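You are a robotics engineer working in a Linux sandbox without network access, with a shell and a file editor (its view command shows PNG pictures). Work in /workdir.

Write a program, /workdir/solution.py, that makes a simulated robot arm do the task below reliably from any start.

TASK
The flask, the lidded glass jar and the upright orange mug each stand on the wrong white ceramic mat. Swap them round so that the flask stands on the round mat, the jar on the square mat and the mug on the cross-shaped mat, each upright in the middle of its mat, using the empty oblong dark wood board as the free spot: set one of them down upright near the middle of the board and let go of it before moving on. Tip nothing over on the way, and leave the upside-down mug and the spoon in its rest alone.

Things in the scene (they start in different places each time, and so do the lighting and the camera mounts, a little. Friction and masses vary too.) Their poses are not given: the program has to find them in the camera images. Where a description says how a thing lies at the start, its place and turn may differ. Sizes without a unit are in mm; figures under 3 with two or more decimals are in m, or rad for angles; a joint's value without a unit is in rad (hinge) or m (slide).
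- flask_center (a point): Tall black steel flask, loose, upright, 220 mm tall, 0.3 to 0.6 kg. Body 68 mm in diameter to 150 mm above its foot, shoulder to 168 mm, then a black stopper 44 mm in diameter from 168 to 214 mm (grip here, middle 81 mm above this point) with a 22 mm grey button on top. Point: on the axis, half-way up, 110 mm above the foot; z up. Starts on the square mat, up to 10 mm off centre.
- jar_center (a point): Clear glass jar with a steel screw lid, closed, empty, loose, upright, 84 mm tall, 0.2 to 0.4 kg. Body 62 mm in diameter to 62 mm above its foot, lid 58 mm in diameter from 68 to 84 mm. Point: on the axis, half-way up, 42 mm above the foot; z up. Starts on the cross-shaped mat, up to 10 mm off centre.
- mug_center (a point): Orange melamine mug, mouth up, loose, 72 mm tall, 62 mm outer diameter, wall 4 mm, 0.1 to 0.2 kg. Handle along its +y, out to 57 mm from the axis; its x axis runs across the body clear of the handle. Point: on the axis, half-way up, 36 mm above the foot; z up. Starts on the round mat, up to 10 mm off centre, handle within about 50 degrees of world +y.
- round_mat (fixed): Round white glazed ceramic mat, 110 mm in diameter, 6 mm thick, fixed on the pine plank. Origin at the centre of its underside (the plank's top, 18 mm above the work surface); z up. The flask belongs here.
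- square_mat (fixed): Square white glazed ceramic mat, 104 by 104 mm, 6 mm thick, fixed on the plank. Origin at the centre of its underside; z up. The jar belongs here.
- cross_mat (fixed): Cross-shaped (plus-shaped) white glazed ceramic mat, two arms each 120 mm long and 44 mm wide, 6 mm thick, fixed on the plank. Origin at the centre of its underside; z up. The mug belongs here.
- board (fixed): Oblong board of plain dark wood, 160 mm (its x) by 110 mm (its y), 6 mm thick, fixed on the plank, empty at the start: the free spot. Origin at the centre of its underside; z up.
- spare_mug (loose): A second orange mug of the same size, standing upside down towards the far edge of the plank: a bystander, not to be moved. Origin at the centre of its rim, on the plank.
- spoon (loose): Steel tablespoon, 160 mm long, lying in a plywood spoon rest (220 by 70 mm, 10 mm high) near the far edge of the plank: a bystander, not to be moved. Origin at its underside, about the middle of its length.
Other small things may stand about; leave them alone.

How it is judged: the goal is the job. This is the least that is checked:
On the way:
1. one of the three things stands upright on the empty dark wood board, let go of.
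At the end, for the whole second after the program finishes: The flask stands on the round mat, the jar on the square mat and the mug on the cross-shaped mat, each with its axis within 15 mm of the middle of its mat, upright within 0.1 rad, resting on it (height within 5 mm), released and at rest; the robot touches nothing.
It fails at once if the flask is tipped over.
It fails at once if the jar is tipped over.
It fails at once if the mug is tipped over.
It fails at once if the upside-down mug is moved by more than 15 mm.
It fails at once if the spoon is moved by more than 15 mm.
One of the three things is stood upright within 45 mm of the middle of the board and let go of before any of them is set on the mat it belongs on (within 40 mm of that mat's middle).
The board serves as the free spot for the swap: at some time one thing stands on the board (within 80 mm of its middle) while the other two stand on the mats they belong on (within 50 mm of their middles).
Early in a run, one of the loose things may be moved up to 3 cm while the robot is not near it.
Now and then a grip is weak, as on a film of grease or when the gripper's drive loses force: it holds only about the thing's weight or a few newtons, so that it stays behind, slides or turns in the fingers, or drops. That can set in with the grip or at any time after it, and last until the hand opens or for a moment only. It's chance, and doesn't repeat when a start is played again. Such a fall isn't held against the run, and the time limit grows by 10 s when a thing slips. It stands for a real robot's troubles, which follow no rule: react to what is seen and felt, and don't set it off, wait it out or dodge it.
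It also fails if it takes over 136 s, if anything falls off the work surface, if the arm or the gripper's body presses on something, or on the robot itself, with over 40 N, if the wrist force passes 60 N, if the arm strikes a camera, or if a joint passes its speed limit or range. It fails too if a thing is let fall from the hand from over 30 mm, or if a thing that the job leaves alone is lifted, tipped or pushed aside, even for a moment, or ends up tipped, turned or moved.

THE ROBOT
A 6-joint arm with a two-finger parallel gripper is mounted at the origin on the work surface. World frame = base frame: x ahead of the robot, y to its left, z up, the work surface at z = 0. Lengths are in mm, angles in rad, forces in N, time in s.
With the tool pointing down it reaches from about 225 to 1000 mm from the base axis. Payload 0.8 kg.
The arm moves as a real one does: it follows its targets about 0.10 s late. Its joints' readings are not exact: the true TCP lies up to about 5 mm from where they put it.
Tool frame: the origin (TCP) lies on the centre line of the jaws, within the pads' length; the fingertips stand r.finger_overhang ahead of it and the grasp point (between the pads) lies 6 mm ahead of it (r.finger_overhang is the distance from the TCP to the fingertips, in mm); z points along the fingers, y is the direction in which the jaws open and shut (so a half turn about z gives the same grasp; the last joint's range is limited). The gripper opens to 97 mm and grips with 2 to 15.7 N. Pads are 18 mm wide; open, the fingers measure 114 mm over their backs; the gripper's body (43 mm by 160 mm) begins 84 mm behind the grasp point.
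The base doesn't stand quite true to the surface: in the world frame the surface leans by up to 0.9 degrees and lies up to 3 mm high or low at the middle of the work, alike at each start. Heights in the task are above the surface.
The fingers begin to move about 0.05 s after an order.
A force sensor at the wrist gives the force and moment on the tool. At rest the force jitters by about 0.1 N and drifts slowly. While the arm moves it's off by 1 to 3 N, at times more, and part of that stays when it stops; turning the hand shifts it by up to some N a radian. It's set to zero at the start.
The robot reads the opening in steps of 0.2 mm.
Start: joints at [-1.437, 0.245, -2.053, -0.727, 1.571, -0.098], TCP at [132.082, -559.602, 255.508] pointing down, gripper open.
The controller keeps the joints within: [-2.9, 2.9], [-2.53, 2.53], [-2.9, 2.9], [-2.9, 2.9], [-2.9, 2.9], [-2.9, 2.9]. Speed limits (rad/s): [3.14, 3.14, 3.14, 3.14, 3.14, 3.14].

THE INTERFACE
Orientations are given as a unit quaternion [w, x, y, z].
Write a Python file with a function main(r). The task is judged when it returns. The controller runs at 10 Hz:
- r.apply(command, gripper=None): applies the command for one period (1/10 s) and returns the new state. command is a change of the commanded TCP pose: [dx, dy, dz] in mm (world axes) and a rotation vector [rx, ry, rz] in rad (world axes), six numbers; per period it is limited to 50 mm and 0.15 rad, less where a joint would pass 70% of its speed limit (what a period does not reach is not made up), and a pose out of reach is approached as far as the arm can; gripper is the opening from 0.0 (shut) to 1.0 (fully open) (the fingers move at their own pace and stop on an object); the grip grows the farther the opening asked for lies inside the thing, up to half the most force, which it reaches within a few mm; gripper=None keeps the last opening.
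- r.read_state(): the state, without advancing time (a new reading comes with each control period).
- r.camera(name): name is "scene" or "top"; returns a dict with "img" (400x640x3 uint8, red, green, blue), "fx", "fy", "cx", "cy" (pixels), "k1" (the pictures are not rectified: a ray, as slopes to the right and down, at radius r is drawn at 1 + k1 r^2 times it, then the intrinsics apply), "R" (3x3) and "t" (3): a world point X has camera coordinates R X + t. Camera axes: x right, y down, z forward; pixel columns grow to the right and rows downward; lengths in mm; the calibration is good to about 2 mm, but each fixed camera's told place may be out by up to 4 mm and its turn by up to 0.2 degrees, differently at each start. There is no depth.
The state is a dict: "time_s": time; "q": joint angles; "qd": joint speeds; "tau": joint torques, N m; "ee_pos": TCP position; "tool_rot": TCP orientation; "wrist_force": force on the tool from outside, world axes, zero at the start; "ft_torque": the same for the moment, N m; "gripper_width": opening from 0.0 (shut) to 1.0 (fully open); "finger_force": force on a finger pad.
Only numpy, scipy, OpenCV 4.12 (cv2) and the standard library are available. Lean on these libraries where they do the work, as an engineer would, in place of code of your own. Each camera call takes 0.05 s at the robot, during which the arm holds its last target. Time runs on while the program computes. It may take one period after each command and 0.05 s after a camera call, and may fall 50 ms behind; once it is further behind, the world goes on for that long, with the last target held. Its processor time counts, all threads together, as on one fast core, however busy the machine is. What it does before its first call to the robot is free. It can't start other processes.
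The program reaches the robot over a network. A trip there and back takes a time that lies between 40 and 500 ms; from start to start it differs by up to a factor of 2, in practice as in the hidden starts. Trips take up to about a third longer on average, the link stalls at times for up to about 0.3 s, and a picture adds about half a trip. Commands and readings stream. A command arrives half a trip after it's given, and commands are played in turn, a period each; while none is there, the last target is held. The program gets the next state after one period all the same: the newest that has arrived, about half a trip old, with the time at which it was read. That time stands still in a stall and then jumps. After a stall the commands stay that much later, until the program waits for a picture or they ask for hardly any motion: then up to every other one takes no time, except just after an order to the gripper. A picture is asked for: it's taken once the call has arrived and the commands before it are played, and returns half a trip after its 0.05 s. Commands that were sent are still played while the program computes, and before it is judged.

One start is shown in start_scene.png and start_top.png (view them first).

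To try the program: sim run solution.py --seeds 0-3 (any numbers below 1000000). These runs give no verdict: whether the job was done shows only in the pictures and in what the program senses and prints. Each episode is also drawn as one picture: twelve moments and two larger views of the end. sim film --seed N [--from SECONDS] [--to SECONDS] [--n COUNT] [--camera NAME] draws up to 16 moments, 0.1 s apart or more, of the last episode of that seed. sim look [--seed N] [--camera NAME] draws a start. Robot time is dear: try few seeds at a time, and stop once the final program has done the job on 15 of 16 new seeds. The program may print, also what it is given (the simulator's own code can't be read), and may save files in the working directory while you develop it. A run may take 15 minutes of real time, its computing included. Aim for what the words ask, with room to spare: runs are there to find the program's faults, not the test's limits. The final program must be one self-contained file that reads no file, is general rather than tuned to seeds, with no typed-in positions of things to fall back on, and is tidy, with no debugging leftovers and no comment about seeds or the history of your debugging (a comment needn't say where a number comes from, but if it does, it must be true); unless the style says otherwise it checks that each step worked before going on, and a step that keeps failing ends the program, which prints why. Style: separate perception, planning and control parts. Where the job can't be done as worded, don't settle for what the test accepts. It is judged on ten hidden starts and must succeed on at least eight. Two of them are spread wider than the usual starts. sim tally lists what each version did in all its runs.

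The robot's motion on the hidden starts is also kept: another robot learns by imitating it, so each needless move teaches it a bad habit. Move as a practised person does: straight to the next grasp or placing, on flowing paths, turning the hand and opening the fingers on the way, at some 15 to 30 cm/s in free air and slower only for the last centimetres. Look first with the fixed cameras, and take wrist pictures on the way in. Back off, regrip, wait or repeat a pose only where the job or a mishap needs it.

View /workdir/start_scene.png

View /workdir/start_top.png

```bash
cd /workdir; ls -la; sim --help; sim run --help; sim look --help; sim film --help; nproc; python3 -c "import cv2,scipy;print(cv2.__version__,scipy.__version__)"
```

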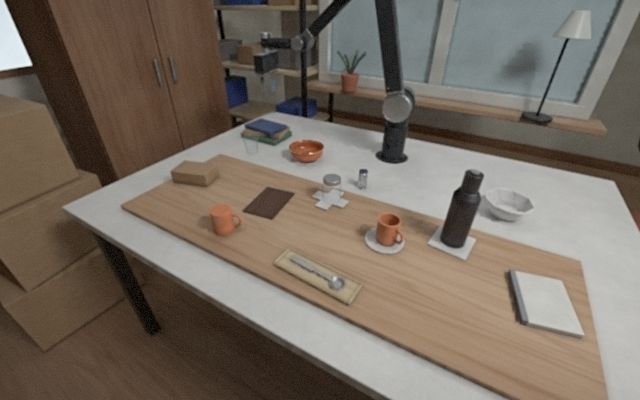

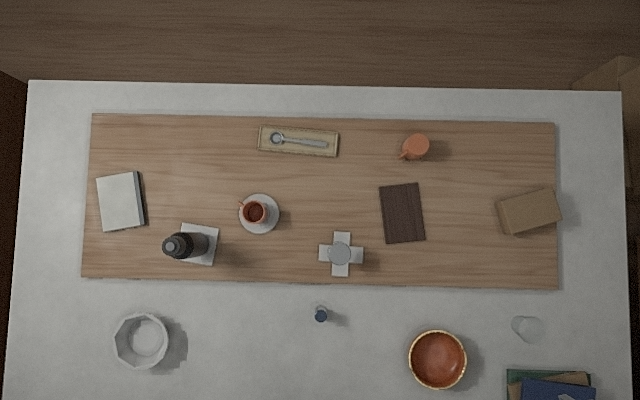

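```text
total 692
drwxr-xr-x  3 agent agent   4096 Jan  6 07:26 .
drwxr-xr-x 23 root  root    4096 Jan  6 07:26 ..
drwxr-xr-x  2 agent agent   4096 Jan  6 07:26 pics
-rw-r--r--  1 agent agent 353030 Jan  1  1970 start_scene.png
-rw-r--r--  1 agent agent 336649 Jan  1  1970 start_top.png
usage: sim [-h] {run,look,film,tally} ...

positional arguments:
  {run,look,film,tally}

options:
  -h, --help            show this help message and exit
usage: sim run [-h] [--seeds SEEDS] [--film] program

positional arguments:
  program

options:
  -h, --help     show this help message and exit
  --seeds SEEDS
  --film
usage: sim look [-h] [--seed SEED] [--camera CAMERA]

options:
  -h, --help       show this help message and exit
  --seed SEED
  --camera CAMERA
usage: sim film [-h] [--seed SEED] [--from START] [--to STOP] [--n N]
                [--camera CAMERA]

options:
  -h, --help       show this help message and exit
  --seed SEED
  --from START
  --to STOP
  --n N
  --camera CAMERA
4
4.12.0 1.16.1
```

```bash
cd /workdir; sim look --seed 1; sim look --seed 2 --camera top; ls -la pics; 
cat > probe.py <<'E'
import numpy as np, pickle, time
def main(r):
    s=r.read_state(); print(s, r.finger_overhang, [a for a in dir(r) if not a.startswith('_')])
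    d={}
    for n in ('top','scene'):
        d[n]=r.camera(n); print(n,{k:v for k,v in d[n].items() if k!='img'}, r.read_state()['time_s'])
    d['top2']=r.camera('top');d['scene2']=r.camera('scene')
    import os
    i=0
    while os.path.exists(f'data/s{i}.pkl'): i+=1
    pickle.dump(d,open(f'data/s{i}.pkl','wb'))
E
mkdir -p data; sim run probe.py --seeds 0; ls data pics
```

```text
picture: /workdir/pics/look_1.png
picture: /workdir/pics/look_2.png
total 696
drwxr-xr-x 2 agent agent   4096 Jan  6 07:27 .
drwxr-xr-x 3 agent agent   4096 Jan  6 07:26 ..
-rw-r--r-- 1 agent agent 359894 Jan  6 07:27 look_1.png
-rw-r--r-- 1 agent agent 341680 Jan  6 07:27 look_2.png
seed 0: ran (1.97 s)
  peaks (forces smoothed over 0.04 s; joint_speed as a share of its limit): {'wrist_N': 0.02, 'joint_speed': 0.0}
  printed:
    {'time_s': 0.0, 'q': array([-1.43743343,  0.24578582, -2.05315449, -0.72614811,  1.57078752,
           -0.09845614]), 'qd': array([ 0.00042235, -0.00046991, -0.00082494, -0.00087072, -0.00083412,
            0.00021063]), 'tau': array([ 1.84305900e-01, -1.85120782e+01,  9.98133992e+00, -1.49550690e+00,
            7.61066819e-03,  2.41117388e-03]), 'ee_pos': array([ 132.00145999, -559.16524995,  254.76615332]), 'tool_rot': array([-6.90057957e-04,  7.84138719e-01, -6.20584784e-01, -7.20912878e-04]), 'wrist_force': array([0., 0., 0.]), 'ft_torque': array([-2.91652334e-05, -4.10364152e-04,  2.48233543e-04]), 'finger_force': 0.0, 'gripper_width': 0.9995028997514498} 17.0 ['PlanningError', 'apply', 'camera', 'finger_overhang', 'read_state']
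    top {'fx': 447.9198269527002, 'fy': 447.9198269527002, 'cx': 315.66485780386733, 'cy': 194.8213261683199, 'k1': 0.007028563890878502, 'R': array([[-0.00587261, -0.99997175,  0.00469231],
           [-0.99471764,  0.00536073, -0.10250895],
           [ 0.1024809 , -0.00526952, -0.99472101]]), 't': array([ -18.32404539,  647.09708878, 1187.83343489])} 0.125
    scene {'fx': 299.26926014955825, 'fy': 299.26926014955825, 'cx': 315.4915056689384, 'cy': 199.4891150516038, 'k1': -0.033887072105703325, 'R': array([[-0.47638839,  0.87917367,  0.0103805 ],
           [ 0.52719974,  0.2950767 , -0.79686271],
           [-0.70364376, -0.37414355, -0.60407124]]), 't': array([ 303.37900231, -245.05718356, 1333.23128111])} 0.2667
1 run
data:
s0.pkl

pics:
look_1.png
look_2.png
```

View /workdir/pics/look_1.png

View /workdir/pics/look_2.png

```bash
cd /workdir; sed -i 's/print(s, r.fing.*/pass/; s/; print(n,.*//' probe.py; sim run probe.py --seeds 1-15 | grep -v peaks; ls data; sim tally
```

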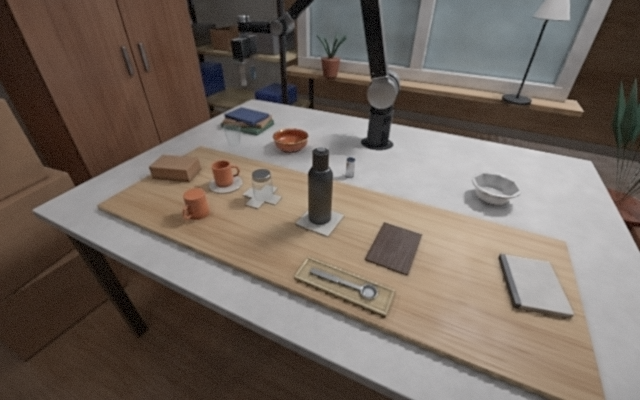

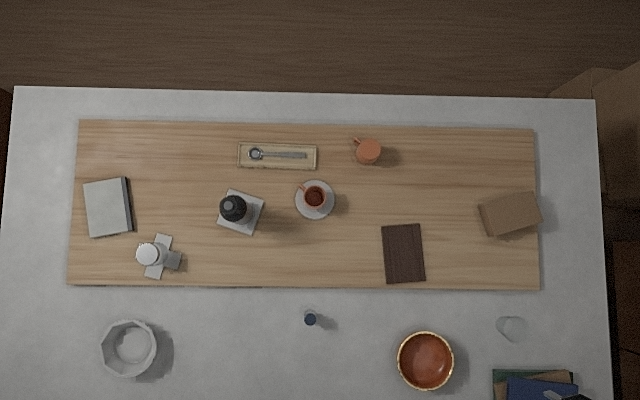

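```text
seed 1: ran (1.76 s)
seed 2: ran (1.88 s)
seed 3: ran (1.77 s)
seed 4: ran (1.78 s)
seed 5: ran (2.17 s)
seed 6: ran (1.91 s)
seed 7: ran (1.93 s)
seed 8: ran (1.77 s)
seed 9: ran (1.88 s)
seed 10: ran (1.77 s)
seed 11: ran (1.82 s)
seed 12: ran (1.79 s)
seed 13: ran (1.82 s)
seed 14: ran (1.77 s)
seed 15: ran (1.77 s)
15 run
s0.pkl
s1.pkl
s10.pkl
s11.pkl
s12.pkl
s13.pkl
s14.pkl
s15.pkl
s2.pkl
s3.pkl
s4.pkl
s5.pkl
s6.pkl
s7.pkl
s8.pkl
s9.pkl
version 1, probe.py: 1 runs, on seeds 0; peak wrist force 0 N, highest fall 0 mm, largest shift of a thing to be left alone 0 mm
version 2, probe.py: 15 runs, on seeds 1-15; peak wrist force 0 N, highest fall 0 mm, largest shift of a thing to be left alone 0 mm
The program as it stands hasn't run.
```

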